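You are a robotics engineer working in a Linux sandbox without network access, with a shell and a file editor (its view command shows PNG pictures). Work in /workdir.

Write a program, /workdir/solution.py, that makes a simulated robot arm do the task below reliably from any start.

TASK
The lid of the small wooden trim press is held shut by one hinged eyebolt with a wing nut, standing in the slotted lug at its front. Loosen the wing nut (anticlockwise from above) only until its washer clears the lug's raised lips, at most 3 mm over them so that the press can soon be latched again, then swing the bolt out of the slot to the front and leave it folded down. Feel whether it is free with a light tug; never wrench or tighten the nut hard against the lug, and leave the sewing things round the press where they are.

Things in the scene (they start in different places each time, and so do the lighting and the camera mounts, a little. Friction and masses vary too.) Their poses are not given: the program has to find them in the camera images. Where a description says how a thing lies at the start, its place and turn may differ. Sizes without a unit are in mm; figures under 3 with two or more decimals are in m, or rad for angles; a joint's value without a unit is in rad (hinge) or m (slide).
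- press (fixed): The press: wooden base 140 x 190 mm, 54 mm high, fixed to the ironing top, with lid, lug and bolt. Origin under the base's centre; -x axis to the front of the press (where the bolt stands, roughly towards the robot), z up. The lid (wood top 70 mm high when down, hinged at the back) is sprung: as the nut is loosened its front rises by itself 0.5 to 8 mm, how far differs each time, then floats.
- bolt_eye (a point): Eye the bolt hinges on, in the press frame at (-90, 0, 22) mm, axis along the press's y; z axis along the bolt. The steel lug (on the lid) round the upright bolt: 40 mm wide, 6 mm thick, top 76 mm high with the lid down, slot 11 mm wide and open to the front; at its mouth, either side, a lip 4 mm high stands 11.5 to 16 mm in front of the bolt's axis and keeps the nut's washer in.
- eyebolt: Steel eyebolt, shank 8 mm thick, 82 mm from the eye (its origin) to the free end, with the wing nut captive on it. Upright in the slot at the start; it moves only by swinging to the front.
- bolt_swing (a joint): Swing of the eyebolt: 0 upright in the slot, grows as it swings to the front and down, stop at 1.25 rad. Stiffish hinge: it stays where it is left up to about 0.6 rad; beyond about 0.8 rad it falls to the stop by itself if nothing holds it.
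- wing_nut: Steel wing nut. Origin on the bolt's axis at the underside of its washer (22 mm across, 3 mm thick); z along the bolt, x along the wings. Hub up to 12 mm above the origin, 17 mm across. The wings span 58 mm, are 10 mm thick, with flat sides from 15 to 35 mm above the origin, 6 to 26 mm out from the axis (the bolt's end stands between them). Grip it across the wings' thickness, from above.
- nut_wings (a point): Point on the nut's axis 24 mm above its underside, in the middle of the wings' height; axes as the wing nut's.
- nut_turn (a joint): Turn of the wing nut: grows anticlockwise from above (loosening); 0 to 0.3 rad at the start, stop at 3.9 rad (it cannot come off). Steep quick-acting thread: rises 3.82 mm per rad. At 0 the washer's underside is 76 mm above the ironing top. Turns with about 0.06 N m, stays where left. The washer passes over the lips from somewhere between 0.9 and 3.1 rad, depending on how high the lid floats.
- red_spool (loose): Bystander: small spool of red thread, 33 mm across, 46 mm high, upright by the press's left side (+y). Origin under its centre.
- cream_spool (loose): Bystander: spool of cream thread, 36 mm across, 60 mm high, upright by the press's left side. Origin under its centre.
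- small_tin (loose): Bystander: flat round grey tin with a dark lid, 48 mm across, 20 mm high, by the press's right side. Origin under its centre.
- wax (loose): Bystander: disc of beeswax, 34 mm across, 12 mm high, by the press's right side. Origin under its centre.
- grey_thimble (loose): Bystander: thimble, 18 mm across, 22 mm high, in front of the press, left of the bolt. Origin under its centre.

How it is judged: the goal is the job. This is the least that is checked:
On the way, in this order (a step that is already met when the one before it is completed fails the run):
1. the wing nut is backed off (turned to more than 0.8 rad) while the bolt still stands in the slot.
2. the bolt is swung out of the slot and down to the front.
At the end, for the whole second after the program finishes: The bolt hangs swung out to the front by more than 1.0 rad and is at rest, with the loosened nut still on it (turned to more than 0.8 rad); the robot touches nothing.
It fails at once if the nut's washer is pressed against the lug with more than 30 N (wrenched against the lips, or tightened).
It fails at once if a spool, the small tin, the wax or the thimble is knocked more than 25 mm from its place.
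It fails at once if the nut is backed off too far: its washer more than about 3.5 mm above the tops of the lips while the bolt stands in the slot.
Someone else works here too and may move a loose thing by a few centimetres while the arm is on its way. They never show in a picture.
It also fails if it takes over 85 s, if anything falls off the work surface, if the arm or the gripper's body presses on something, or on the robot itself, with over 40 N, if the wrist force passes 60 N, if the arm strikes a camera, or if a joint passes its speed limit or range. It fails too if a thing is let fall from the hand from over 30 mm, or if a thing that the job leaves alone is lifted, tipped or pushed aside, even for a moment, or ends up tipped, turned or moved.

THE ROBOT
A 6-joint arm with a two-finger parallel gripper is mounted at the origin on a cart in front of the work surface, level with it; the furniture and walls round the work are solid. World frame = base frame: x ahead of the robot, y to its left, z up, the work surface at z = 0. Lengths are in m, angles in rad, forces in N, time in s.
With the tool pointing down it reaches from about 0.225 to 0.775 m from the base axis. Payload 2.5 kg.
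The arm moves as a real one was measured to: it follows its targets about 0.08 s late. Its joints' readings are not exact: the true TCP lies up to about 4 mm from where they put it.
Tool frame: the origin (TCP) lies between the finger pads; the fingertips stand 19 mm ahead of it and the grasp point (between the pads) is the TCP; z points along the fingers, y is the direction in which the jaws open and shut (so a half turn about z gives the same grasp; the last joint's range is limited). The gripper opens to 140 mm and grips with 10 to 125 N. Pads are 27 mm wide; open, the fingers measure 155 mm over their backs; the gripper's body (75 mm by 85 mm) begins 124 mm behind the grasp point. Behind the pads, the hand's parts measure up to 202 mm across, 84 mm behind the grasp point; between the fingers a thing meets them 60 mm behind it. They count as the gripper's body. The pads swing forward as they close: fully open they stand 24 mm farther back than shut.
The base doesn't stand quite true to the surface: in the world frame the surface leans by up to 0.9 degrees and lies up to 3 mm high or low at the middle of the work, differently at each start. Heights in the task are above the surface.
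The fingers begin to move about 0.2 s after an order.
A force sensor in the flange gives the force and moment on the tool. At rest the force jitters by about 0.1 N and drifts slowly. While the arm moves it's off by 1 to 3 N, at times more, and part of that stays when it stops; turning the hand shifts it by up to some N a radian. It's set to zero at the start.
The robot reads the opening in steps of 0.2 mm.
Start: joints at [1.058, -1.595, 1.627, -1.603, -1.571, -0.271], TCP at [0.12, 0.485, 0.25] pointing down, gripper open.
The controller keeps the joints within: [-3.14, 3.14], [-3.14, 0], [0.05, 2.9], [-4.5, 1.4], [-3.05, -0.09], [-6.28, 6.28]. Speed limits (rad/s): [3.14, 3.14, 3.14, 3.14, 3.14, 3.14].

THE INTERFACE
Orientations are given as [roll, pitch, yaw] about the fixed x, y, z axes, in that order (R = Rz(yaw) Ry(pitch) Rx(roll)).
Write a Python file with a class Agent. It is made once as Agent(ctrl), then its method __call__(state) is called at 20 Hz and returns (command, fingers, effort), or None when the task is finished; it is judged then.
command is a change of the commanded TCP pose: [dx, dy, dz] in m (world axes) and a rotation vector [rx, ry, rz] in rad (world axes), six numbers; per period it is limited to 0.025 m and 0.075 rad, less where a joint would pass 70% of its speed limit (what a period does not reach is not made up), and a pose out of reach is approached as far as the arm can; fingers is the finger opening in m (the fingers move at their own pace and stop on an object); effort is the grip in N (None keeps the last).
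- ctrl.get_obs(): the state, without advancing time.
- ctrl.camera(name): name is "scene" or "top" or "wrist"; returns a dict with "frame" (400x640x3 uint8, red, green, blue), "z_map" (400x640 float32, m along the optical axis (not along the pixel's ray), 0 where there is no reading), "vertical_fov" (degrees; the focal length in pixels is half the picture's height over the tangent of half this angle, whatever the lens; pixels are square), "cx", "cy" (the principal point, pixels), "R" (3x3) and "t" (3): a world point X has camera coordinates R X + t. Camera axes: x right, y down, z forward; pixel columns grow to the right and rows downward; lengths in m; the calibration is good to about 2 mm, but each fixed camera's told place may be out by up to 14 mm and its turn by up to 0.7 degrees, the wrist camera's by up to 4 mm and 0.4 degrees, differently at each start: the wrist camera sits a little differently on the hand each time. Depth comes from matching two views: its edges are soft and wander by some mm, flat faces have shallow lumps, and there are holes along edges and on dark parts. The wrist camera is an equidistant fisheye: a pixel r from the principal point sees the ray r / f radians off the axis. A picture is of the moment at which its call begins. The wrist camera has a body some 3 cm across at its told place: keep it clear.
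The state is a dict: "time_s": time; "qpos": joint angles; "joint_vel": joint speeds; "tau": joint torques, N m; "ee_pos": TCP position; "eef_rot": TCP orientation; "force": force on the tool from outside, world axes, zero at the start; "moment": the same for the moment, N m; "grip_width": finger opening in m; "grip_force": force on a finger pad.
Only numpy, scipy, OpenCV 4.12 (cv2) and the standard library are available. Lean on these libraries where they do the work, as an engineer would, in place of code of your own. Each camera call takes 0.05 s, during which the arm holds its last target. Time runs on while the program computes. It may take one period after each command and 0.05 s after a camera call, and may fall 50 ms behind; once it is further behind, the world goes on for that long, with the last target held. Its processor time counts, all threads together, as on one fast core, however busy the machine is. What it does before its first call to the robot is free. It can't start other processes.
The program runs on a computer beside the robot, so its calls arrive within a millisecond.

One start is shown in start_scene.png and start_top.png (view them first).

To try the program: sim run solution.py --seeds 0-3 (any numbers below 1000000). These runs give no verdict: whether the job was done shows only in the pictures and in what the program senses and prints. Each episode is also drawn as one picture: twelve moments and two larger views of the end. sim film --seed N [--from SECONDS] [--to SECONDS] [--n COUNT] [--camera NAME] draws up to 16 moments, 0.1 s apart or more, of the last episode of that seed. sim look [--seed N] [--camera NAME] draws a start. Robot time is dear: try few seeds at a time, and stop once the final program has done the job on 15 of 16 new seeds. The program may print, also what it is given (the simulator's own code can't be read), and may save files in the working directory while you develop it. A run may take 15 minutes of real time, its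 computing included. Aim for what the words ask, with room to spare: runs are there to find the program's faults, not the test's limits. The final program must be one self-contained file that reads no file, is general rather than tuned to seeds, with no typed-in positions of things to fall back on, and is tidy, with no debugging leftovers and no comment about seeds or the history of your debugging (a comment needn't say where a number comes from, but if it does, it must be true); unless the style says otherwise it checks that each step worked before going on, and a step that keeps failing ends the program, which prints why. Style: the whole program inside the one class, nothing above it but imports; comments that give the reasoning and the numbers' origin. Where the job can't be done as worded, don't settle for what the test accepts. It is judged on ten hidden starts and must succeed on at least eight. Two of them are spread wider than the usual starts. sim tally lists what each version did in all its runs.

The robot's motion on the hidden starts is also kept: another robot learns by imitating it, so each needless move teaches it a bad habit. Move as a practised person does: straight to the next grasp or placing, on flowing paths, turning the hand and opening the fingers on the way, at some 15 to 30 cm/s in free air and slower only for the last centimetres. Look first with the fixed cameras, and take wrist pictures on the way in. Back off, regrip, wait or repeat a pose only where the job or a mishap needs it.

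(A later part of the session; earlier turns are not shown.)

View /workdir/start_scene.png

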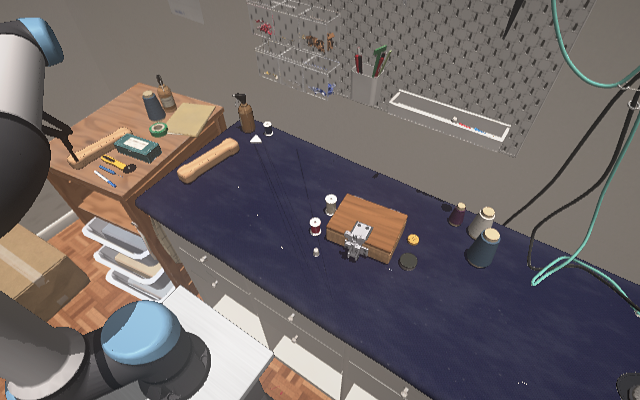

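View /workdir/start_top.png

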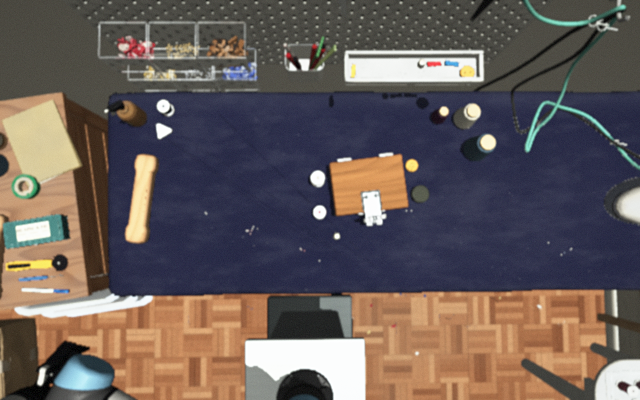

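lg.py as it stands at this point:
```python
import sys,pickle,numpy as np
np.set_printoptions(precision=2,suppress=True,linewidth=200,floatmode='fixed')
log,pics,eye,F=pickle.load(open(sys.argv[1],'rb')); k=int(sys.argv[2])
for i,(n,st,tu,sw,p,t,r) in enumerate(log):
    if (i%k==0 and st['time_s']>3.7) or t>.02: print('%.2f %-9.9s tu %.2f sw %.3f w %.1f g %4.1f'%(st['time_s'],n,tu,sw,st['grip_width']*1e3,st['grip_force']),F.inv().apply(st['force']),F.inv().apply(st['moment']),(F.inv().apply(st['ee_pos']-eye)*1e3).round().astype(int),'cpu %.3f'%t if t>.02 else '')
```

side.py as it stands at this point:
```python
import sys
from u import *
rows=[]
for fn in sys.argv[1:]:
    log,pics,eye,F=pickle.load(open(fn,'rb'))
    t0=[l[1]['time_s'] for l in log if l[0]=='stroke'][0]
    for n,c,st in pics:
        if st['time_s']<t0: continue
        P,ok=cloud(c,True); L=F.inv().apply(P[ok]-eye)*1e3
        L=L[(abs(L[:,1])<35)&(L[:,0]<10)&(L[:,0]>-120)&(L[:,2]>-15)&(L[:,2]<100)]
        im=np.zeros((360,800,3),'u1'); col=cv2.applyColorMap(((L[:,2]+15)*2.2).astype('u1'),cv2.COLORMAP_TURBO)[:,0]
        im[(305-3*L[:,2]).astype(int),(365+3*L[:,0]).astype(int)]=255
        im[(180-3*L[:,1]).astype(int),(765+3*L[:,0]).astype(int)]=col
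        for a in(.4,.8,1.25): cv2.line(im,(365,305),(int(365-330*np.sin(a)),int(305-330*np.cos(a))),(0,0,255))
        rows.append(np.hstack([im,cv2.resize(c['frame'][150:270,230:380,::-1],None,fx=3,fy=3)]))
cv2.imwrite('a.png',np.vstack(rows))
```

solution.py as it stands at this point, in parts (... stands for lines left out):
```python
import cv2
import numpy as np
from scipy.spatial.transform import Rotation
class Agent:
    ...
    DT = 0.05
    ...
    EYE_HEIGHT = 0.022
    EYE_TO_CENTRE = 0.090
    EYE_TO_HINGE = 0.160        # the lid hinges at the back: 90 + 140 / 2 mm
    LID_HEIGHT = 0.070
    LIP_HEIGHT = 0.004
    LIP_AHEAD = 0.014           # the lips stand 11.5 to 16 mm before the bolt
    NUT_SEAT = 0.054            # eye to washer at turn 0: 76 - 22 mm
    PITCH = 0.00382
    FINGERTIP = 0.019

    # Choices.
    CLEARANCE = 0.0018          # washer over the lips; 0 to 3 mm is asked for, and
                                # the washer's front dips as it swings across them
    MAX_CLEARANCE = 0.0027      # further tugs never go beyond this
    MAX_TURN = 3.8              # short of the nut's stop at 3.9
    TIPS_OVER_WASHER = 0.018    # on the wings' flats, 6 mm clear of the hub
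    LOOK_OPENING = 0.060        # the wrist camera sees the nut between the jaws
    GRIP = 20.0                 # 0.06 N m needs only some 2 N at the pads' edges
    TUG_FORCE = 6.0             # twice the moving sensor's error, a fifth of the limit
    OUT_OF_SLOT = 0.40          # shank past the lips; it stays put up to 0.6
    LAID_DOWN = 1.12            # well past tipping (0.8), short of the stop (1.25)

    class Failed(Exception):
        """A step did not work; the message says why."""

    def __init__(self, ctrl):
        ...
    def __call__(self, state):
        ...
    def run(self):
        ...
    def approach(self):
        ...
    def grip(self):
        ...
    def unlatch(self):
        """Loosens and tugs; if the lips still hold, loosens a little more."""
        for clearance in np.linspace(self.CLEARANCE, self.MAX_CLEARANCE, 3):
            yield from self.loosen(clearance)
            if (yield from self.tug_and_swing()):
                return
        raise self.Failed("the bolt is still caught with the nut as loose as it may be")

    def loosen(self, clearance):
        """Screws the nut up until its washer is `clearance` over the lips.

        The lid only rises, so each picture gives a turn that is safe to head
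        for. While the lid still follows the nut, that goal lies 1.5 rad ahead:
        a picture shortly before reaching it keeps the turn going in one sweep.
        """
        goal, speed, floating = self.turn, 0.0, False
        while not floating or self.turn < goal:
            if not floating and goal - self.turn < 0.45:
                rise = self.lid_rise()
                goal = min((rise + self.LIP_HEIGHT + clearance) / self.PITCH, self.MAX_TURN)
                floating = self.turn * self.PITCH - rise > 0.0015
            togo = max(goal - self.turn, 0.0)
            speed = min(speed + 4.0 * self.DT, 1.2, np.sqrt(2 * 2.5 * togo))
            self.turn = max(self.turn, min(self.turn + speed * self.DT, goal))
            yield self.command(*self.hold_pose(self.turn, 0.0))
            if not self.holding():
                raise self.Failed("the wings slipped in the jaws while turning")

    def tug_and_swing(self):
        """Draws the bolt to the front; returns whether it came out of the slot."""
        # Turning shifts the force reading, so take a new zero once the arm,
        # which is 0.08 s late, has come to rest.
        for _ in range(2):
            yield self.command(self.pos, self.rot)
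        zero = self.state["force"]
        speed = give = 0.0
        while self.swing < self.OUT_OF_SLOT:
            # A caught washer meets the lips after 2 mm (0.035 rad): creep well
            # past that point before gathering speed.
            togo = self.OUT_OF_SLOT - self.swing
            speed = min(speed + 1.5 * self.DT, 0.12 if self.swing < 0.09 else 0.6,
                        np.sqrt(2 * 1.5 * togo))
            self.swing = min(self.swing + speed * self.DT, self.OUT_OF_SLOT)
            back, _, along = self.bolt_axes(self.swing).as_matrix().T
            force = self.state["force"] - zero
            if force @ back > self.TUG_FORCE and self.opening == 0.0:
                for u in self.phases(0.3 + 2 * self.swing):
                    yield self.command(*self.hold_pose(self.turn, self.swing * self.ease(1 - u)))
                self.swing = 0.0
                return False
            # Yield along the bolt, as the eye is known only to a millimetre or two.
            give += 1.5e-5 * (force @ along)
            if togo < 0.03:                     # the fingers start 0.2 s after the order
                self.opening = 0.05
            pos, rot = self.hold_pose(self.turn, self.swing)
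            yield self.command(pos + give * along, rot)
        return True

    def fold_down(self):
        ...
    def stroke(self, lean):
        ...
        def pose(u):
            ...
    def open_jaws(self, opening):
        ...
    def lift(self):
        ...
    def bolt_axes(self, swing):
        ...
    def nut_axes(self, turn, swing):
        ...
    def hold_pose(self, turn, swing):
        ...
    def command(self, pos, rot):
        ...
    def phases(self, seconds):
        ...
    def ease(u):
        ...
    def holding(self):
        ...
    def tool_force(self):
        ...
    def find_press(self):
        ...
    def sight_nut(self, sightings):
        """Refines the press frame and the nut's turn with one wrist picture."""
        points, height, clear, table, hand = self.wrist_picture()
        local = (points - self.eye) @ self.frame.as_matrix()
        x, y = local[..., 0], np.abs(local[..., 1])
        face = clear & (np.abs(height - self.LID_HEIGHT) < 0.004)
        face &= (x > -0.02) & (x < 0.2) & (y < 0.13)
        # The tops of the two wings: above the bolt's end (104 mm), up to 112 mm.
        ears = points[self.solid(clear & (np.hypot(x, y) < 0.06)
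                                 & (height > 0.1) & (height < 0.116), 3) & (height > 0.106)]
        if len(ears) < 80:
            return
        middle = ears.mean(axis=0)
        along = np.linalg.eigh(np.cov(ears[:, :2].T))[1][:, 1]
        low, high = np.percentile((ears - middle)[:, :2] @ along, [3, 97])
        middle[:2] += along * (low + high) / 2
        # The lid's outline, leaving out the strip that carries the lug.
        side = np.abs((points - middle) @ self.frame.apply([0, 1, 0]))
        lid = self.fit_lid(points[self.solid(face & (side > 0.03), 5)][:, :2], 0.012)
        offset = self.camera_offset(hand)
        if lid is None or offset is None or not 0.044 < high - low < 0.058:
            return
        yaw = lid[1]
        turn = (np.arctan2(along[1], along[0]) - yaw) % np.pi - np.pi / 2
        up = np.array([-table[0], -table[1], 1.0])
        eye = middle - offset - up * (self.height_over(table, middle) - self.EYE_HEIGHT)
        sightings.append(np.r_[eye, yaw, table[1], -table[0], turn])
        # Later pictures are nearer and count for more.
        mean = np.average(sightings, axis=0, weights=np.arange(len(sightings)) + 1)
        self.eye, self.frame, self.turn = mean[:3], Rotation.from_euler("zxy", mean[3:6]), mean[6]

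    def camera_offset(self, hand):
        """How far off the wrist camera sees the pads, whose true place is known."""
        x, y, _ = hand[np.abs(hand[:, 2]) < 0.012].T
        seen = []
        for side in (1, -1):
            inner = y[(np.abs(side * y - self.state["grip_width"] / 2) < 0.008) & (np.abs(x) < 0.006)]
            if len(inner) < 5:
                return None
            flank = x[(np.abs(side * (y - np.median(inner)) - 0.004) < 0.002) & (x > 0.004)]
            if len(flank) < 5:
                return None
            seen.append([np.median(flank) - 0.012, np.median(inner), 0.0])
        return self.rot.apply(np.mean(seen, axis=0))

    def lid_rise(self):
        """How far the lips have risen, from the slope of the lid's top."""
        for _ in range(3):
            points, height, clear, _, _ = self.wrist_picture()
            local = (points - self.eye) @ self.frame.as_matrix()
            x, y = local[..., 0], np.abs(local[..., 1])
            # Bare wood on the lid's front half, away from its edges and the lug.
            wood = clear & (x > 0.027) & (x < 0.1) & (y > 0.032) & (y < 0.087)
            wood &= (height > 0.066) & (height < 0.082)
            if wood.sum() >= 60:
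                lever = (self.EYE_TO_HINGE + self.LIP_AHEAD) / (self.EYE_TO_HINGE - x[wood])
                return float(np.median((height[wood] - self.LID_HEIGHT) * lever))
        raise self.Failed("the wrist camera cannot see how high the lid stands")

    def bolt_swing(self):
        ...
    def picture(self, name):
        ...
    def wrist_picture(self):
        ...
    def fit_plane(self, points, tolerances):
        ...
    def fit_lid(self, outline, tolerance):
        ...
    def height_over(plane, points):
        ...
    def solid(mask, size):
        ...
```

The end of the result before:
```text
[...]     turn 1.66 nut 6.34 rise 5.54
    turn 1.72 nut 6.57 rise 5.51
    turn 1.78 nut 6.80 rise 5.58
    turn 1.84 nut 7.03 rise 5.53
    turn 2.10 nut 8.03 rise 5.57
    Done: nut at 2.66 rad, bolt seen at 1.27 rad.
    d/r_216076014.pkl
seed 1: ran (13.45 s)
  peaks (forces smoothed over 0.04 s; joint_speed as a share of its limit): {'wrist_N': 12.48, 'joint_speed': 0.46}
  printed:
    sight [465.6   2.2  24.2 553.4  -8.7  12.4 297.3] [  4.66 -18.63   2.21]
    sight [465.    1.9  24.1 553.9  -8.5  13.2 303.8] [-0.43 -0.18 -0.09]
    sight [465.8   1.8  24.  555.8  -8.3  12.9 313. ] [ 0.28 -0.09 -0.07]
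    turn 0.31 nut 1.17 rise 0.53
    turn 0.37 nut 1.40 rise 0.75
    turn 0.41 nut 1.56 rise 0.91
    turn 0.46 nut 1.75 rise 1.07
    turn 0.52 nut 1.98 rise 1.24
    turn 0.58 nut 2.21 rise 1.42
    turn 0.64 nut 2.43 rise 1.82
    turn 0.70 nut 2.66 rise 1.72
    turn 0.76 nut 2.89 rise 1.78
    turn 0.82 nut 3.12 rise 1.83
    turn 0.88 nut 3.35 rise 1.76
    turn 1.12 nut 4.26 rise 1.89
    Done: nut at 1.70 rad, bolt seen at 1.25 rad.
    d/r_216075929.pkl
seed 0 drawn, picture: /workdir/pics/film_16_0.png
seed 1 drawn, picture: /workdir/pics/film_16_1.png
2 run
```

```bash
cd /workdir; for f in 216076014 216075929; do python3 lg.py d/r_$f.pkl 1 | grep tug | cut -c1-5,16-; echo; done;  python3 lg.py d/r_216049563.pkl 2 | tail -n +22; python3 side.py d/r_216047276.pkl d/r_216049563.pkl d/r_216047286.pkl
```

View /workdir/a.png

```bash
cd /workdir; f=$(sim film --seed 2 --from 7.7 --to 10.7 --n 16 --camera wrist | awk '{print $2}'); cp $f b.png
```

View /workdir/b.png

```text
6.45 tu 2.10 sw 0.000 w 8.5 g 22.8 [-1.46 -8.19 -3.32] [ 1.08 -1.38 -0.14] [ 0  1 99] 
6.50 tu 2.10 sw 0.000 w 8.5 g 22.8 [-1.52 -8.41 -3.13] [ 1.08 -1.38 -0.15] [ 0  1 99] 
6.55 tu 2.10 sw 0.004 w 8.5 g 22.8 [-1.32 -8.67 -3.16] [ 1.08 -1.39 -0.14] [ 0  1 99] 
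6.60 tu 2.10 sw 0.010 w 8.5 g 22.9 [-1.08 -8.55 -2.78] [ 1.10 -1.34 -0.13] [ 0  1 99] 
6.65 tu 2.10 sw 0.016 w 8.5 g 22.8 [-0.84 -8.22 -3.36] [ 1.16 -1.37 -0.13] [ 0  1 99] 
6.70 tu 2.10 sw 0.022 w 8.5 g 22.8 [-0.83 -7.63 -3.35] [ 1.17 -1.31 -0.14] [ 0  1 99] 
6.75 tu 2.10 sw 0.028 w 8.5 g 22.7 [-0.60 -7.75 -3.99] [ 1.21 -1.53 -0.13] [-1  1 99] 
6.80 tu 2.10 sw 0.034 w 8.5 g 22.6 [ 1.07 -7.79 -6.09] [ 1.33 -2.22 -0.12] [-1  1 99] 
6.85 tu 2.10 sw 0.040 w 8.5 g 22.4 [ 4.13 -7.15 -7.57] [ 1.43 -2.94 -0.10] [-2  1 99] 
6.90 tu 2.10 sw 0.046 w 8.5 g 22.3 [ 5.68 -7.28 -7.75] [ 1.50 -3.64 -0.10] [-2  1 99] 
6.95 tu 2.10 sw 0.046 w 8.5 g 22.2 [ 7.93 -6.81 -9.68] [ 1.58 -4.33 -0.08] [-3  1 99] 
7.00 tu 2.10 sw 0.046 w 8.5 g 21.9 [  9.70  -6.26 -12.65] [ 1.66 -5.06 -0.08] [-3  1 99] 
7.05 tu 2.10 sw 0.046 w 8.5 g 22.0 [  8.64  -6.98 -11.35] [ 1.63 -4.53 -0.08] [-3  1 99] 
7.10 tu 2.10 sw 0.046 w 8.5 g 22.3 [ 5.04 -6.68 -8.63] [ 1.51 -3.47 -0.09] [-2  1 99] 
7.15 tu 2.10 sw 0.046 w 8.5 g 22.5 [ 1.89 -7.31 -6.28] [ 1.36 -2.40 -0.09] [-2  1 99] 
7.20 tu 2.10 sw 0.046 w 8.5 g 22.7 [-0.84 -7.38 -4.55] [ 1.25 -1.50 -0.09] [-1  1 99] 
7.25 tu 2.10 sw 0.046 w 8.5 g 22.8 [-1.65 -8.12 -4.25] [ 1.10 -1.18 -0.11] [-1  1 99] 
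8.10 tu 2.66 sw 0.000 w 8.5 g 22.9 [ 1.18 -9.41 -2.32] [ 1.45 -1.08 -0.17] [  0   1 101] 
8.15 tu 2.66 sw 0.000 w 8.5 g 22.9 [  0.88 -10.19  -2.55] [ 1.44 -1.06 -0.17] [  0   1 101] 
8.20 tu 2.66 sw 0.004 w 8.5 g 22.9 [  1.21 -10.21  -2.57] [ 1.43 -1.06 -0.18] [  0   1 101] 
8.25 tu 2.66 sw 0.010 w 8.5 g 23.0 [  1.41 -10.47  -1.93] [ 1.44 -1.04 -0.18] [  0   1 101] 
8.30 tu 2.66 sw 0.016 w 8.5 g 22.9 [  2.18 -10.12  -2.83] [ 1.48 -1.19 -0.17] [  0   1 101] 
8.35 tu 2.66 sw 0.022 w 8.5 g 22.9 [  1.66 -10.90  -2.42] [ 1.48 -1.16 -0.17] [  0   1 101] 
8.40 tu 2.66 sw 0.028 w 8.5 g 22.8 [  1.59 -10.48  -3.05] [ 1.49 -1.16 -0.17] [ -1   1 101] 
8.45 tu 2.66 sw 0.034 w 8.5 g 22.8 [  1.50 -10.15  -3.21] [ 1.49 -1.20 -0.15] [ -2   1 101] 
8.50 tu 2.66 sw 0.040 w 8.5 g 22.8 [ 2.22 -9.70 -3.91] [ 1.49 -1.21 -0.14] [ -2   1 101] 
8.55 tu 2.66 sw 0.046 w 8.5 g 22.8 [ 1.95 -9.97 -4.16] [ 1.50 -1.19 -0.13] [ -3   1 101] 
8.60 tu 2.66 sw 0.052 w 8.5 g 22.8 [  2.39 -10.31  -4.23] [ 1.49 -1.18 -0.12] [ -4   1 101] 
8.65 tu 2.66 sw 0.058 w 8.5 g 22.8 [  2.34 -10.86  -4.19] [ 1.48 -1.14 -0.11] [ -4   1 101] 
8.70 tu 2.66 sw 0.064 w 8.5 g 22.8 [  2.04 -10.36  -3.59] [ 1.48 -1.11 -0.10] [ -5   1 101] 
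8.75 tu 2.66 sw 0.070 w 8.5 g 22.8 [ 2.24 -9.77 -3.83] [ 1.50 -1.07 -0.10] [ -5   1 101] 
8.80 tu 2.66 sw 0.076 w 8.5 g 22.8 [ 2.33 -9.91 -3.82] [ 1.48 -1.05 -0.08] [ -6   1 101] 
8.85 tu 2.66 sw 0.082 w 8.5 g 22.8 [ 1.66 -9.92 -3.84] [ 1.48 -1.02 -0.08] [ -7   1 101] 
8.90 tu 2.66 sw 0.088 w 8.5 g 22.8 [  1.89 -10.36  -3.78] [ 1.48 -0.99 -0.06] [ -7   1 101] 
8.95 tu 2.66 sw 0.094 w 8.5 g 22.8 [  1.27 -10.96  -3.46] [ 1.45 -0.98 -0.06] [ -8   1 101] 
9.00 tu 2.66 sw 0.104 w 8.5 g 22.8 [  1.94 -10.84  -3.01] [ 1.45 -0.95 -0.07] [ -8   1 101] 
9.05 tu 2.66 sw 0.117 w 8.5 g 22.8 [  2.00 -11.18  -3.54] [ 1.46 -0.94 -0.05] [ -9   1 101] 
9.10 tu 2.66 sw 0.134 w 8.5 g 22.8 [  1.91 -10.55  -3.33] [ 1.50 -0.89 -0.03] [-10   1 101] 
9.15 tu 2.66 sw 0.155 w 8.5 g 22.9 [ 2.51 -9.90 -2.75] [ 1.52 -0.82 -0.00] [-11   1 100] 
9.20 tu 2.66 sw 0.180 w 8.5 g 22.8 [  2.73 -10.63  -2.92] [ 1.48 -0.76  0.02] [-13   1 100] 
9.25 tu 2.66 sw 0.208 w 8.5 g 22.8 [  2.33 -10.20  -2.73] [ 1.48 -0.70  0.04] [-14   1 100] 
9.30 tu 2.66 sw 0.238 w 8.5 g 22.8 [  2.61 -10.40  -3.73] [ 1.48 -0.62  0.08] [-17   1  99] 
9.35 tu 2.66 sw 0.268 w 8.5 g 22.8 [ 3.10 -9.70 -4.07] [ 1.46 -0.54  0.13] [-19   1  99] 
9.40 tu 2.66 sw 0.298 w 8.5 g 22.8 [  1.58 -10.99  -3.51] [ 1.40 -0.44  0.14] [-22   1  98] 
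9.45 tu 2.66 sw 0.326 w 8.5 g 22.7 [  2.38 -10.27  -3.84] [ 1.39 -0.40  0.19] [-25   1  98] 
9.50 tu 2.66 sw 0.350 w 8.5 g 22.7 [  2.11 -10.27  -4.93] [ 1.38 -0.34  0.25] [-28   1  97] 
9.55 tu 2.66 sw 0.369 w 8.5 g 22.7 [  2.43 -10.39  -5.28] [ 1.35 -0.27  0.26] [-31   1  96] 
9.60 tu 2.66 sw 0.384 w 8.5 g 22.7 [  3.56 -10.74  -4.09] [ 1.34 -0.25  0.29] [-34   1  95] 
9.65 tu 2.66 sw 0.395 w 8.5 g 22.7 [  3.50 -11.25  -4.84] [ 1.33 -0.23  0.32] [-36   1  94] 
9.70 tu 2.66 sw 0.400 w 8.5 g 22.7 [  3.08 -10.63  -5.31] [ 1.33 -0.19  0.35] [-37   1  94] 

5.25 tu 1.12 sw 0.000 w 8.5 g 22.9 [5.35 9.66 1.51] [ 0.40 -0.13 -0.22] [ 0  0 95] 
5.30 tu 1.12 sw 0.000 w 8.5 g 22.9 [5.22 9.22 2.07] [ 0.41 -0.14 -0.24] [ 0  0 95] 
5.35 tu 1.12 sw 0.004 w 8.5 g 22.9 [5.29 9.34 2.02] [ 0.40 -0.14 -0.23] [ 0  0 95] 
5.40 tu 1.12 sw 0.010 w 8.5 g 22.9 [5.60 9.30 2.17] [ 0.44 -0.22 -0.22] [ 0  0 95] 
5.45 tu 1.12 sw 0.016 w 8.5 g 22.9 [5.84 9.16 1.78] [ 0.40 -0.32 -0.23] [ 0  0 95] 
5.50 tu 1.12 sw 0.022 w 8.5 g 22.8 [5.50 8.96 1.16] [ 0.41 -0.27 -0.22] [-1  0 95] 
5.55 tu 1.12 sw 0.028 w 8.5 g 22.8 [5.99 8.98 1.05] [ 0.40 -0.27 -0.21] [-1  0 95] 
5.60 tu 1.12 sw 0.034 w 8.5 g 22.8 [5.43 9.81 0.50] [ 0.41 -0.28 -0.21] [-2  0 95] 
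5.65 tu 1.12 sw 0.040 w 8.5 g 22.8 [5.43 9.36 0.02] [ 0.42 -0.26 -0.20] [-2  0 95] 
5.70 tu 1.12 sw 0.046 w 8.5 g 22.7 [ 7.04  9.17 -0.56] [ 0.40 -0.84 -0.20] [-3  0 95] 
5.75 tu 1.12 sw 0.052 w 8.5 g 22.6 [10.00  9.20 -1.66] [ 0.30 -1.57 -0.20] [-3  0 95] 
5.80 tu 1.12 sw 0.058 w 8.5 g 22.5 [11.97  8.29 -2.71] [ 0.22 -2.31 -0.19] [-4  0 95] 
5.85 tu 1.12 sw 0.058 w 8.5 g 22.3 [14.12  8.02 -4.48] [ 0.06 -3.05 -0.20] [-4  0 95] 
5.90 tu 1.12 sw 0.058 w 8.5 g 22.1 [15.80  7.40 -6.95] [-0.29 -3.73 -0.22] [-4  0 95] 
5.95 tu 1.12 sw 0.058 w 8.5 g 22.2 [13.64  8.14 -6.33] [-0.11 -3.05 -0.21] [-4  0 95] 
6.00 tu 1.12 sw 0.058 w 8.5 g 22.4 [ 9.03  8.45 -3.48] [ 0.15 -1.86 -0.19] [-4  0 95] 
6.05 tu 1.12 sw 0.058 w 8.5 g 22.7 [ 6.39  8.61 -0.16] [ 0.36 -0.52 -0.17] [-3  0 95] 
6.10 tu 1.12 sw 0.058 w 8.5 g 22.8 [4.88 9.59 1.01] [ 0.45 -0.07 -0.17] [-2  0 95] 
6.15 tu 1.12 sw 0.058 w 8.5 g 22.8 [5.07 9.60 0.99] [ 0.45 -0.10 -0.18] [-1  0 95] 
7.05 tu 1.70 sw 0.000 w 8.5 g 22.9 [ 3.85 10.30  0.81] [ 0.29 -0.32 -0.24] [ 0  0 98] 
7.10 tu 1.70 sw 0.000 w 8.5 g 22.9 [ 3.11 10.74  1.25] [ 0.30 -0.30 -0.24] [ 0  0 98] 
7.15 tu 1.70 sw 0.004 w 8.5 g 22.9 [ 3.16 10.85  1.55] [ 0.29 -0.31 -0.23] [ 0  0 98] 
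7.20 tu 1.70 sw 0.010 w 8.5 g 22.9 [ 3.30 10.81  1.27] [ 0.33 -0.39 -0.24] [ 0  0 98] 
7.25 tu 1.70 sw 0.016 w 8.5 g 22.9 [ 3.53 10.91  1.05] [ 0.29 -0.45 -0.25] [ 0  0 98] 
7.30 tu 1.70 sw 0.022 w 8.5 g 22.8 [ 3.17 10.66  0.08] [ 0.28 -0.39 -0.24] [-1  0 98] 
7.35 tu 1.70 sw 0.028 w 8.5 g 22.8 [ 2.84 10.80  0.61] [ 0.27 -0.38 -0.24] [-1  0 98] 
7.40 tu 1.70 sw 0.034 w 8.5 g 22.8 [ 3.53 10.58  0.45] [ 0.29 -0.38 -0.23] [-2  0 97] 
7.45 tu 1.70 sw 0.040 w 8.5 g 22.8 [ 3.53 11.20  0.42] [ 0.31 -0.37 -0.24] [-2  0 97] 
7.50 tu 1.70 sw 0.046 w 8.5 g 22.8 [ 3.41 11.48  0.64] [ 0.32 -0.35 -0.24] [-3  0 97] 
7.55 tu 1.70 sw 0.052 w 8.5 g 22.8 [ 3.17 11.22  0.11] [ 0.33 -0.34 -0.23] [-4  0 97] 
7.60 tu 1.70 sw 0.058 w 8.5 g 22.8 [ 3.77 11.43  0.06] [ 0.35 -0.32 -0.23] [-4  0 97] 
7.65 tu 1.70 sw 0.064 w 8.5 g 22.8 [ 3.56 10.77  0.24] [ 0.38 -0.29 -0.21] [-5  0 97] 
7.70 tu 1.70 sw 0.070 w 8.5 g 22.8 [ 3.73 10.90  0.43] [ 0.40 -0.26 -0.21] [-5  0 97] 
7.75 tu 1.70 sw 0.076 w 8.5 g 22.8 [ 3.38 10.61  1.13] [ 0.42 -0.23 -0.20] [-6  0 97] 
7.80 tu 1.70 sw 0.082 w 8.5 g 22.8 [ 3.40 11.32  1.32] [ 0.44 -0.22 -0.21] [-6  0 97] 
7.85 tu 1.70 sw 0.088 w 8.5 g 22.8 [ 3.54 11.90  0.34] [ 0.44 -0.20 -0.21] [-7  0 97] 
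7.90 tu 1.70 sw 0.094 w 8.5 g 22.7 [ 3.48 11.24  0.14] [ 0.44 -0.20 -0.20] [-8  0 97] 
7.95 tu 1.70 sw 0.104 w 8.5 g 22.7 [ 3.78 10.81  0.47] [ 0.47 -0.16 -0.19] [-8  0 97] 
8.00 tu 1.70 sw 0.117 w 8.5 g 22.7 [ 3.91 11.35  0.66] [ 0.50 -0.17 -0.18] [-9  0 97] 
8.05 tu 1.70 sw 0.134 w 8.5 g 22.7 [ 3.59 12.20  0.04] [ 0.52 -0.10 -0.19] [-10   0  97] 
8.10 tu 1.70 sw 0.155 w 8.5 g 22.7 [ 3.29 11.88  0.67] [ 0.54 -0.03 -0.17] [-11   0  97] 
8.15 tu 1.70 sw 0.180 w 8.5 g 22.7 [ 3.82 11.49  0.24] [ 0.56  0.04 -0.17] [-12   0  96] 
8.20 tu 1.70 sw 0.208 w 8.5 g 22.6 [ 4.14 12.52 -1.22] [ 0.56  0.08 -0.16] [-14   0  96] 
8.25 tu 1.70 sw 0.238 w 8.5 g 22.6 [ 2.76 12.61 -1.55] [ 0.56  0.16 -0.15] [-16   0  96] 
8.30 tu 1.70 sw 0.268 w 8.5 g 22.5 [ 2.93 12.29 -1.08] [ 0.55  0.24 -0.12] [-19   0  95] 
8.35 tu 1.70 sw 0.298 w 8.5 g 22.5 [ 2.33 12.05 -2.57] [ 0.56  0.31 -0.09] [-22   0  94] 
8.40 tu 1.70 sw 0.326 w 8.5 g 22.4 [ 3.77 11.69 -2.99] [ 0.59  0.36 -0.08] [-25   0  94] 
8.45 tu 1.70 sw 0.350 w 8.5 g 22.4 [ 3.76 11.79 -4.19] [ 0.62  0.44 -0.04] [-28   1  93] 
8.50 tu 1.70 sw 0.369 w 8.5 g 22.4 [ 2.98 12.01 -3.56] [ 0.70  0.55 -0.01] [-30   1  92] 
8.55 tu 1.70 sw 0.384 w 8.5 g 22.4 [ 2.45 13.14 -3.05] [0.84 0.64 0.06] [-32   1  91] 
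8.60 tu 1.70 sw 0.395 w 8.5 g 22.4 [ 2.31 14.14 -3.39] [0.99 0.72 0.13] [-34   1  90] 
8.65 tu 1.70 sw 0.400 w 8.5 g 22.5 [ 1.58 13.65 -2.63] [1.13 0.80 0.21] [-36   1  89] 

5.50 loosen    tu 1.41 sw 0.000 w 8.5 g 23.1 [-3.30  0.31  1.86] [ 0.08  0.70 -0.07] [ 0  0 96] 
5.60 loosen    tu 1.52 sw 0.000 w 8.5 g 23.1 [-3.51  1.90  2.00] [ 0.10  0.75 -0.06] [ 0  0 96] 
5.70 loosen    tu 1.62 sw 0.000 w 8.5 g 23.1 [-2.60  1.81  2.26] [ 0.13  0.75 -0.07] [ 0  0 97] 
5.80 loosen    tu 1.69 sw 0.000 w 8.5 g 23.1 [-3.23  1.67  1.85] [ 0.15  0.75 -0.05] [ 0  0 97] 
5.90 loosen    tu 1.74 sw 0.000 w 8.5 g 23.1 [-3.58  1.56  1.91] [ 0.16  0.72 -0.03] [ 0  0 97] 
6.00 tug_and_s tu 1.74 sw 0.000 w 8.5 g 23.1 [-3.41  1.78  1.57] [ 0.20  0.66 -0.05] [ 0  0 98] 
6.10 tug_and_s tu 1.74 sw 0.004 w 8.5 g 23.1 [-3.64  2.23  1.53] [ 0.19  0.68 -0.04] [ 0  0 98] 
6.20 tug_and_s tu 1.74 sw 0.016 w 8.5 g 23.1 [-2.13  2.65  1.12] [ 0.25  0.41 -0.05] [ 0  0 98] 
6.30 tug_and_s tu 1.74 sw 0.028 w 8.5 g 23.0 [-1.44  2.20  0.70] [ 0.24  0.51 -0.05] [-1  0 98] 
6.40 tug_and_s tu 1.74 sw 0.040 w 8.5 g 23.0 [-2.38  1.43  0.84] [ 0.21  0.50 -0.04] [-3  0 98] 
6.50 tug_and_s tu 1.74 sw 0.052 w 8.5 g 23.0 [-2.57  1.00  0.77] [ 0.20  0.52 -0.04] [-4  0 98] 
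6.60 tug_and_s tu 1.74 sw 0.064 w 8.5 g 23.1 [-2.71  0.81  1.08] [ 0.18  0.55 -0.03] [-5  0 98] 
6.70 tug_and_s tu 1.74 sw 0.076 w 8.5 g 23.1 [-2.38  1.90  1.15] [ 0.16  0.61 -0.04] [-6  0 97] 
6.80 tug_and_s tu 1.74 sw 0.088 w 8.5 g 23.1 [-2.04  2.38  1.38] [ 0.12  0.65 -0.04] [-7  0 97] 
6.90 tug_and_s tu 1.74 sw 0.104 w 8.5 g 23.1 [-2.80  1.72  1.99] [ 0.12  0.68 -0.04] [-8  0 97] 
7.00 tug_and_s tu 1.74 sw 0.134 w 8.5 g 23.1 [-2.33  1.79  2.53] [ 0.16  0.80 -0.04] [-10   0  97] 
7.10 tug_and_s tu 1.74 sw 0.180 w 8.5 g 23.2 [-3.32  1.25  3.15] [ 0.11  0.96 -0.03] [-12   0  97] 
7.20 tug_and_s tu 1.74 sw 0.238 w 8.5 g 23.2 [-3.77  0.89  3.24] [ 0.02  1.11 -0.03] [-16   0  96] 
7.30 tug_and_s tu 1.74 sw 0.298 w 8.5 g 23.2 [-3.58  1.03  3.57] [-0.09  1.22 -0.07] [-22   0  95] 
7.40 tug_and_s tu 1.74 sw 0.350 w 8.5 g 23.2 [-4.67  0.70  2.64] [-0.18  1.26 -0.09] [-28   0  94] 
7.50 tug_and_s tu 1.74 sw 0.384 w 8.5 g 23.2 [-4.19  0.63  1.77] [-0.20  1.19 -0.11] [-33   0  92] 
7.60 tug_and_s tu 1.74 sw 0.400 w 8.5 g 23.1 [-3.64  0.63  2.14] [-0.18  1.15 -0.12] [-36   0  91] 
7.70 open_jaws tu 1.74 sw 0.400 w 8.5 g 23.1 [-3.81  0.76  0.71] [-0.18  1.10 -0.10] [-38   0  90] 
7.80 stroke    tu 1.74 sw 0.400 w 18.4 g  0.0 [-1.81  1.16 -0.47] [-0.03  0.75  0.03] [-38   0  90] 
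7.90 stroke    tu 1.74 sw 0.400 w 43.5 g  0.0 [-2.08  0.53 -0.58] [-0.03  0.74  0.02] [-38   0  90] 
8.00 stroke    tu 1.74 sw 0.400 w 68.5 g  0.0 [-1.53  1.20  0.44] [-0.02  0.76  0.02] [-38   0  90] 
8.10 stroke    tu 1.74 sw 0.400 w 73.4 g  0.0 [-1.47  1.35  1.32] [-0.01  0.75  0.02] [-38   0  90] 
8.20 stroke    tu 1.74 sw 0.400 w 73.4 g  0.0 [-1.99  1.32  0.02] [-0.04  0.75  0.01] [-37   1  90] 
8.30 stroke    tu 1.74 sw 0.400 w 73.4 g  0.0 [-3.14  1.65 -0.26] [-0.02  0.74  0.03] [-37   1  90] 
8.40 stroke    tu 1.74 sw 0.400 w 73.4 g  0.0 [-2.34  1.67 -0.33] [-0.02  0.75  0.03] [-36   2  89] 
8.50 stroke    tu 1.74 sw 0.400 w 73.4 g  0.0 [-1.94  0.46 -0.76] [-0.02  0.74  0.03] [-36   2  89] 
8.60 stroke    tu 1.74 sw 0.400 w 73.4 g  0.0 [-2.39  1.23 -1.15] [-0.02  0.74  0.02] [-35   3  88] 
8.70 stroke    tu 1.74 sw 0.400 w 73.4 g  0.0 [-3.08  0.69 -0.90] [-0.02  0.73  0.03] [-35   3  87] 
8.80 stroke    tu 1.74 sw 0.400 w 73.4 g  0.0 [-2.64  0.50  0.26] [-0.02  0.75  0.02] [-34   4  86] 
8.90 stroke    tu 1.74 sw 0.400 w 73.4 g  0.0 [-3.46  0.95 -0.62] [-0.02  0.73  0.02] [-34   4  85] 
9.00 stroke    tu 1.74 sw 0.400 w 73.4 g  0.0 [-4.43 -0.49 -0.39] [-0.02  0.75  0.04] [-34   4  83] 
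9.10 stroke    tu 1.74 sw 0.400 w 73.4 g  0.0 [-3.86 -0.05 -0.58] [-0.02  0.75  0.01] [-34   4  82] 
9.20 stroke    tu 1.74 sw 0.400 w 73.4 g  0.0 [-3.77  0.23 -2.07] [-0.01  0.73  0.04] [-36   4  82] 
9.30 stroke    tu 1.74 sw 0.400 w 73.4 g  0.0 [-3.30 -0.35 -1.03] [-0.03  0.68  0.02] [-40   4  82] 
9.40 stroke    tu 1.74 sw 0.400 w 73.4 g  0.1 [-3.72 -0.39 -0.32] [-0.07  0.56 -0.00] [-45   4  82] 
9.50 stroke    tu 1.74 sw 0.400 w 73.4 g  0.1 [-3.05 -0.92 -0.84] [-0.04  0.46 -0.00] [-51   4  82] 
9.60 stroke    tu 1.74 sw 0.400 w 73.4 g  0.2 [-2.71 -0.66 -0.55] [-0.03  0.38  0.00] [-58   4  82] 
9.70 stroke    tu 1.74 sw 0.400 w 73.4 g  0.1 [-2.75 -0.32  0.32] [-0.01  0.34  0.01] [-65   4  82] 
9.80 stroke    tu 1.74 sw 0.400 w 73.4 g  0.1 [-3.26 -0.74 -0.32] [-0.01  0.28  0.02] [-72   4  80] 
9.90 stroke    tu 1.74 sw 0.400 w 73.4 g  0.0 [-3.26 -0.70 -0.53] [-0.02  0.20  0.02] [-77   4  78] 
10.00 stroke    tu 1.74 sw 0.400 w 73.4 g  0.0 [-4.04 -0.57  0.80] [-0.01  0.14  0.02] [-83   4  76] 
10.10 stroke    tu 1.74 sw 0.400 w 73.4 g  0.0 [-2.85 -0.23 -0.75] [-0.02  0.05  0.01] [-87   4  74] 
10.20 stroke    tu 1.74 sw 0.400 w 73.4 g  0.0 [-3.27 -0.83  0.03] [-0.01  0.02  0.00] [-89   4  72] 
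10.30 lift      tu 1.74 sw 0.400 w 73.4 g  0.0 [-2.87 -0.27 -0.56] [-0.01 -0.02  0.01] [-91   4  71] 
10.40 lift      tu 1.74 sw 0.400 w 73.4 g  0.0 [-3.79 -0.59 -1.20] [-0.00 -0.03  0.02] [-92   4  72] 
10.50 lift      tu 1.74 sw 0.400 w 73.4 g  0.0 [-4.09 -0.64 -1.07] [-0.01 -0.02  0.01] [-92   4  78] 
10.60 lift      tu 1.74 sw 0.400 w 73.4 g  0.0 [-3.81 -0.42 -0.88] [-0.00 -0.03  0.01] [-92   4  91] 
10.70 lift      tu 1.74 sw 0.400 w 73.4 g  0.0 [-3.98  1.42 -0.44] [-0.01 -0.02  0.01] [-92   4 107] 
10.80 lift      tu 1.74 sw 0.400 w 73.4 g  0.0 [-3.65 -0.71  0.85] [-0.01 -0.01  0.01] [-91   4 124] 
10.90 lift      tu 1.74 sw 0.400 w 73.4 g  0.0 [-3.14 -0.26  1.56] [-0.01 -0.01  0.01] [-91   4 139] 
11.00 run       tu 1.74 sw 1.275 w 73.4 g  0.0 [-3.37 -0.44  0.78] [-0.01 -0.01  0.00] [-91   4 148]
```

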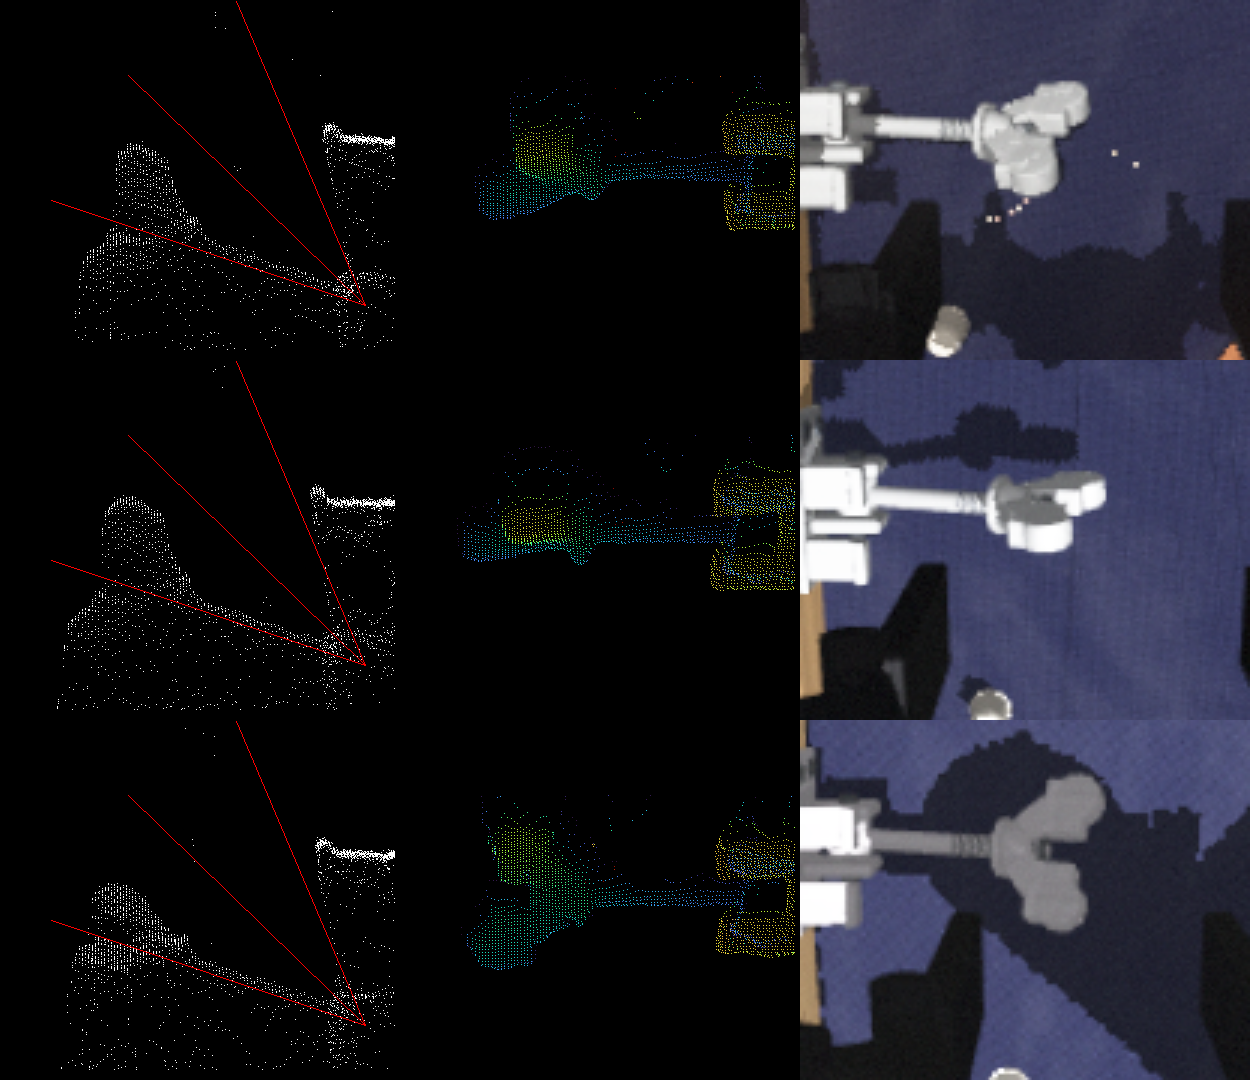

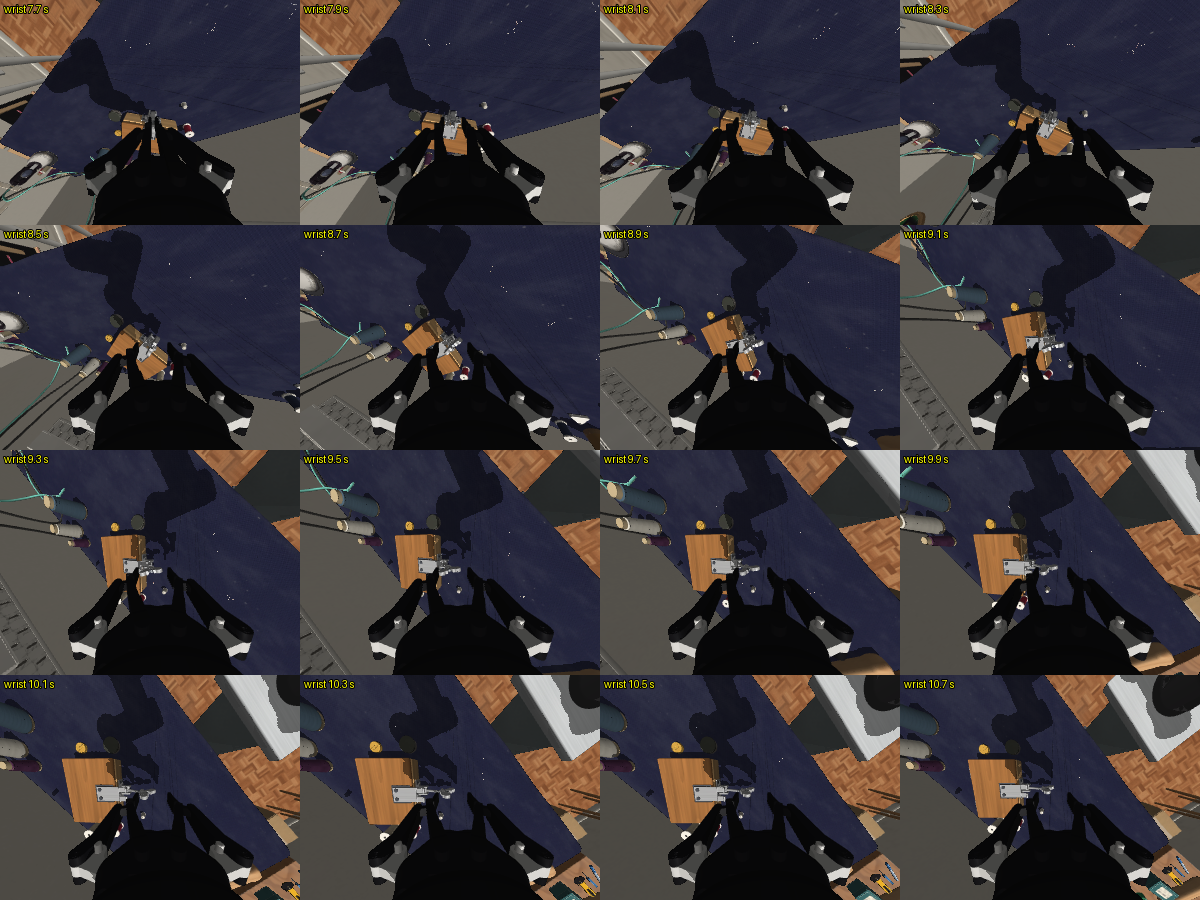

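```bash
cd /workdir; cat > ed.py <<'E'
s=open('solution.py').read()
def R(a,b):
    global s
    assert s.count(a)==1,a
    s=s.replace(a,b)
R('''0.0018          # washer over the lips; 0 to 3 mm is asked for, and
                                # the washer's front dips as it swings across them''','''0.0015          # washer over the lips: the middle of 0 to 3 mm''')
R("MAX_CLEARANCE = 0.0027","MAX_CLEARANCE = 0.0024")
R("6.0             # twice the moving sensor's error, a fifth of the limit","5.0             # above the moving sensor's 3 N error, far below 30 N")
R("0.12 if self.swing < 0.09","0.1 if self.swing < 0.07")
R("rise > 0.0015\n","rise > 0.0015 or goal == self.MAX_TURN\n")
R('''            seen.append([np''','''            # The flank stands 13.5 mm from the pad's middle; measured against views
            # half a turn apart, soft depth edges make that read as about 12 mm.
            seen.append([np''')
R('''        offset = self.camera_offset(hand)
''','''        if lid is not None and not sightings:
            self.eye[:2] = lid[0]               # steer by the lid if a finger hides a wing
        offset = self.camera_offset(hand)
''')
open('solution.py','w').write(s)
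E
python3 ed.py; cat > chk.py <<'E'
import sys,pickle,numpy as np
src=open('solution.py').read().replace("        offset = self.camera_offset(hand)\n","        offset = self.camera_offset(hand); self.dbg.append('%d/%.1f/%s'%(len(ears),(high-low)*1e3,'-' if lid is None else '%.1f'%(1e3*np.linalg.norm(lid[0]-middle[:2]))))\n").replace("            if wood.sum()","            self.n=wood.sum()\n            if wood.sum()")
exec(src)
class C:
    def camera(s,n): return s.p
for fn in sys.argv[1:]:
    log,pics,eye,F=pickle.load(open(fn,'rb')); c=C(); a=Agent(c); a.dbg=[]; o=[]
    for n,c.p,st in pics[1:]:
        a.state=st;a.eye=eye.copy();a.frame=F;a.rot=Rotation.from_euler('xyz',st['eef_rot'])
        if len(a.dbg)<3: a.sight_nut([])
        else: r=a.lid_rise(); o.append('%.2f(%d)'%(r*1e3,a.n))
    T=[l for l in log if l[0]=='tug_and_swing']; z=T[2][1]['force']
    f=max((l[1]['force']-z)@a.bolt_axes(l[3]).apply([1,0,0]) for l in T)
    q=np.array([l[1]['qpos'] for l in log])
    print(fn[4:13],a.dbg,o,'clear %.2f tug %.1f q3max %.2f'%(log[-1][2]*3.82-r*1e3-4,f,q[:,2].max()))
E
python3 chk.py d/r_216047276.pkl d/r_216049563.pkl d/r_216047286.pkl d/r_215696857.pkl
cat > ik.py <<'E'
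from solution import *
from scipy.optimize import least_squares
d=[.1625,0,0,.1333,.0997,.0996+.225];A=[0,-.425,-.3922,0,0,0];al=np.pi/2*np.array([1,0,0,1,-1,0])
def fk(q):
    T=np.diag([-1.,-1,1,1])
    for i in range(6):
        c,s,ca,sa=np.cos(q[i]),np.sin(q[i]),np.cos(al[i]),np.sin(al[i])
        T=T@np.array([[c,-s*ca,s*sa,A[i]*c],[s,c*ca,-c*sa,A[i]*s],[0,sa,ca,d[i]],[0,0,0,1]])
    return T[:3,3],Rotation.from_matrix(T[:3,:3])
q0=np.array([1.0577,-1.5945,1.6272,-1.6035,-1.5708,-.2713]); p,R=fk(q0); print(p); X=R.inv()*Rotation.from_euler('xyz',[np.pi,0,1.329])
a=Agent(None)
for x in(.46,.41,.37):
  for yaw in(-.9,0,.9):
    a.eye=np.array([x,0,.022]);a.frame=Rotation.from_euler('z',yaw);q=q0+[-1.3,0,.5,-.5,0,-3.6-yaw];Q=[]
    for s in np.linspace(0,.4,9):
        P,Rr=a.hold_pose(2,s); q=least_squares(lambda q:np.r_[fk(q)[0]-P,(fk(q)[1]*X*Rr.inv()).as_rotvec()],q).x;Q.append(q)
    print(x,yaw,q.round(2),'share %.2f'%(abs(np.diff(Q,axis=0))[:7].max()/.05*.6/3.14))
E
python3 ik.py; cat solution.py wrap.py > dev.py; sim run dev.py --seeds 4-7 | tee o.txt; python3 chk.py $(grep -o 'd/r_.*pkl' o.txt)
```

```text
216047276 ['277/50.4/2.5', '332/50.8/2.2', '399/51.6/2.3'] ['0.53(5243)', '1.97(3036)', '2.08(5109)'] clear 1.68 tug 1.3 q3max 2.36
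216049563 ['259/50.0/1.2', '314/50.9/1.2', '350/50.7/2.1'] ['0.47(5407)', '0.86(2934)', '0.75(5018)'] clear 1.90 tug 2.2 q3max 2.16
216047286 ['286/51.4/1.2', '362/50.9/1.7', '423/50.3/2.6'] ['1.66(5423)', '4.04(576)', '4.00(5567)'] clear 1.84 tug 1.2 q3max 2.18
215696857 ['280/49.9/0.9', '340/52.4/2.0', '418/51.0/1.3'] ['0.97(5347)', '5.40(1754)', '5.51(5145)', '5.32(5532)'] clear 1.99 tug 2.0 q3max 2.15
[0.12028174 0.48503316 0.24995832]
0.46 -0.9 [-0.01 -1.76  2.28 -2.35 -1.88 -2.72] share 0.20
0.46 0 [-0.47 -2.02  2.46 -2.38 -1.39 -4.01] share 0.22
0.46 0.9 [-0.7  -1.81  2.24 -1.98 -1.17 -5.18] share 0.22
0.41 -0.9 [-0.01 -1.91  2.38 -2.3  -1.88 -2.73] share 0.18
0.41 0 [-0.57 -2.24  2.54 -2.22 -1.36 -4.11] share 0.25
0.41 0.9 [-0.81 -1.96  2.32 -1.87 -1.17 -5.29] share 0.26
0.37 -0.9 [-0.02 -2.04  2.45 -2.24 -1.88 -2.73] share 0.20
0.37 0 [-0.71 -2.45  2.58 -2.01 -1.32 -4.24] share 0.32
0.37 0.9 [-0.91 -2.09  2.37 -1.75 -1.18 -5.41] share 0.30
seed 4: ran (11.7 s)
  peaks (forces smoothed over 0.04 s; joint_speed as a share of its limit): {'wrist_N': 10.12, 'joint_speed': 0.4}
  printed:
    sight [542.2  23.   21.8 113.2 -11.8  11.4 171.6] [-0.7  -2.02 -0.24]
    sight [542.4  23.4  21.6 114.3 -12.2  12.  173.8] [ 0.11  0.24 -0.08]
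    sight [541.9  23.3  21.6 115.6 -11.8  11.8 159.5] [-0.22  0.03 -0.02]
    turn 0.17 nut 0.64 rise 0.85
    turn 1.22 nut 4.65 rise 4.47
    turn 2.18 nut 8.31 rise 4.42
    Done: nut at 2.60 rad, bolt seen at 1.27 rad.
    d/r_216316917.pkl
seed 5: ran (11.7 s)
  peaks (forces smoothed over 0.04 s; joint_speed as a share of its limit): {'wrist_N': 6.01, 'joint_speed': 0.43}
  printed:
    sight [ 515.3   41.7   19.2 -428.     5.5    2.8  232.5] [-2.62 -3.89 -2.81]
    sight [ 516.1   42.    19.2 -409.6    5.7    2.7  187.6] [0.52 0.17 0.  ]
    sight [ 515.9   43.1   19.3 -411.     5.6    2.9  208. ] [0.04 0.63 0.04]
    turn 0.21 nut 0.78 rise 1.44
    turn 1.38 nut 5.25 rise 1.79
    Done: nut at 1.91 rad, bolt seen at 1.20 rad.
    d/r_216315042.pkl
seed 6: ran (11.95 s)
  peaks (forces smoothed over 0.04 s; joint_speed as a share of its limit): {'wrist_N': 7.53, 'joint_speed': 0.41}
  printed:
    sight [ 531.6  -73.7   27.6 -224.7   -6.    16.9  218.5] [-2.55 -0.86  5.65]
    sight [ 531.9  -73.8   27.6 -214.6   -6.1   16.8  223. ] [ 0.18 -0.1  -0.04]
    sight [ 531.5  -73.8   27.6 -219.9   -6.    16.7  240.4] [-0.14 -0.04 -0.01]
    turn 0.23 nut 0.88 rise 0.91
    turn 1.28 nut 4.89 rise 3.98
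    turn 2.06 nut 7.87 rise 3.81
    Done: nut at 2.44 rad, bolt seen at 1.27 rad.
    d/r_216317005.pkl
seed 7: ran (11.65 s)
  peaks (forces smoothed over 0.04 s; joint_speed as a share of its limit): {'wrist_N': 11.66, 'joint_speed': 0.41}
  printed:
    sight [ 528.2   96.5   26.3 -682.1   -0.8   -3.8   35.1] [ 0.77 -0.41  4.32]
    sight [ 527.8   95.6   26.1 -681.6   -0.7   -2.7   35. ] [-0.23 -0.59 -0.11]
    sight [ 527.7   96.1   26.2 -676.2   -0.8   -2.9   16.4] [-0.11  0.1   0.  ]
    turn 0.03 nut 0.10 rise 0.33
    turn 1.14 nut 4.34 rise 4.26
    turn 2.16 nut 8.23 rise 4.41
    Done: nut at 2.59 rad, bolt seen at 1.27 rad.
    d/r_216316691.pkl
seed 4 drawn, picture: /workdir/pics/film_20_4.png
seed 5 drawn, picture: /workdir/pics/film_20_5.png
seed 6 drawn, picture: /workdir/pics/film_20_6.png
seed 7 drawn, picture: /workdir/pics/film_20_7.png
4 run
216316917 ['291/50.5/1.8', '357/50.0/2.4', '390/51.0/1.8'] ['0.85(5342)', '4.47(2356)', '4.42(4290)', '4.34(5503)'] clear 1.59 tug 2.5 q3max 2.28
216315042 ['291/50.1/1.1', '354/51.1/0.9', '419/51.1/2.0'] ['1.44(5418)', '1.79(1026)', '1.78(4910)'] clear 1.51 tug 0.6 q3max 2.29
216317005 ['289/50.5/1.0', '354/49.5/2.4', '393/50.4/1.8'] ['0.91(5404)', '3.98(2160)', '3.81(3891)', '3.73(5513)'] clear 1.58 tug 1.9 q3max 2.28
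216316691 ['293/49.7/1.0', '329/50.6/0.7', '375/51.4/1.4'] ['0.33(5662)', '4.26(3670)', '4.41(4416)', '4.10(5535)'] clear 1.81 tug 1.6 q3max 2.12
```

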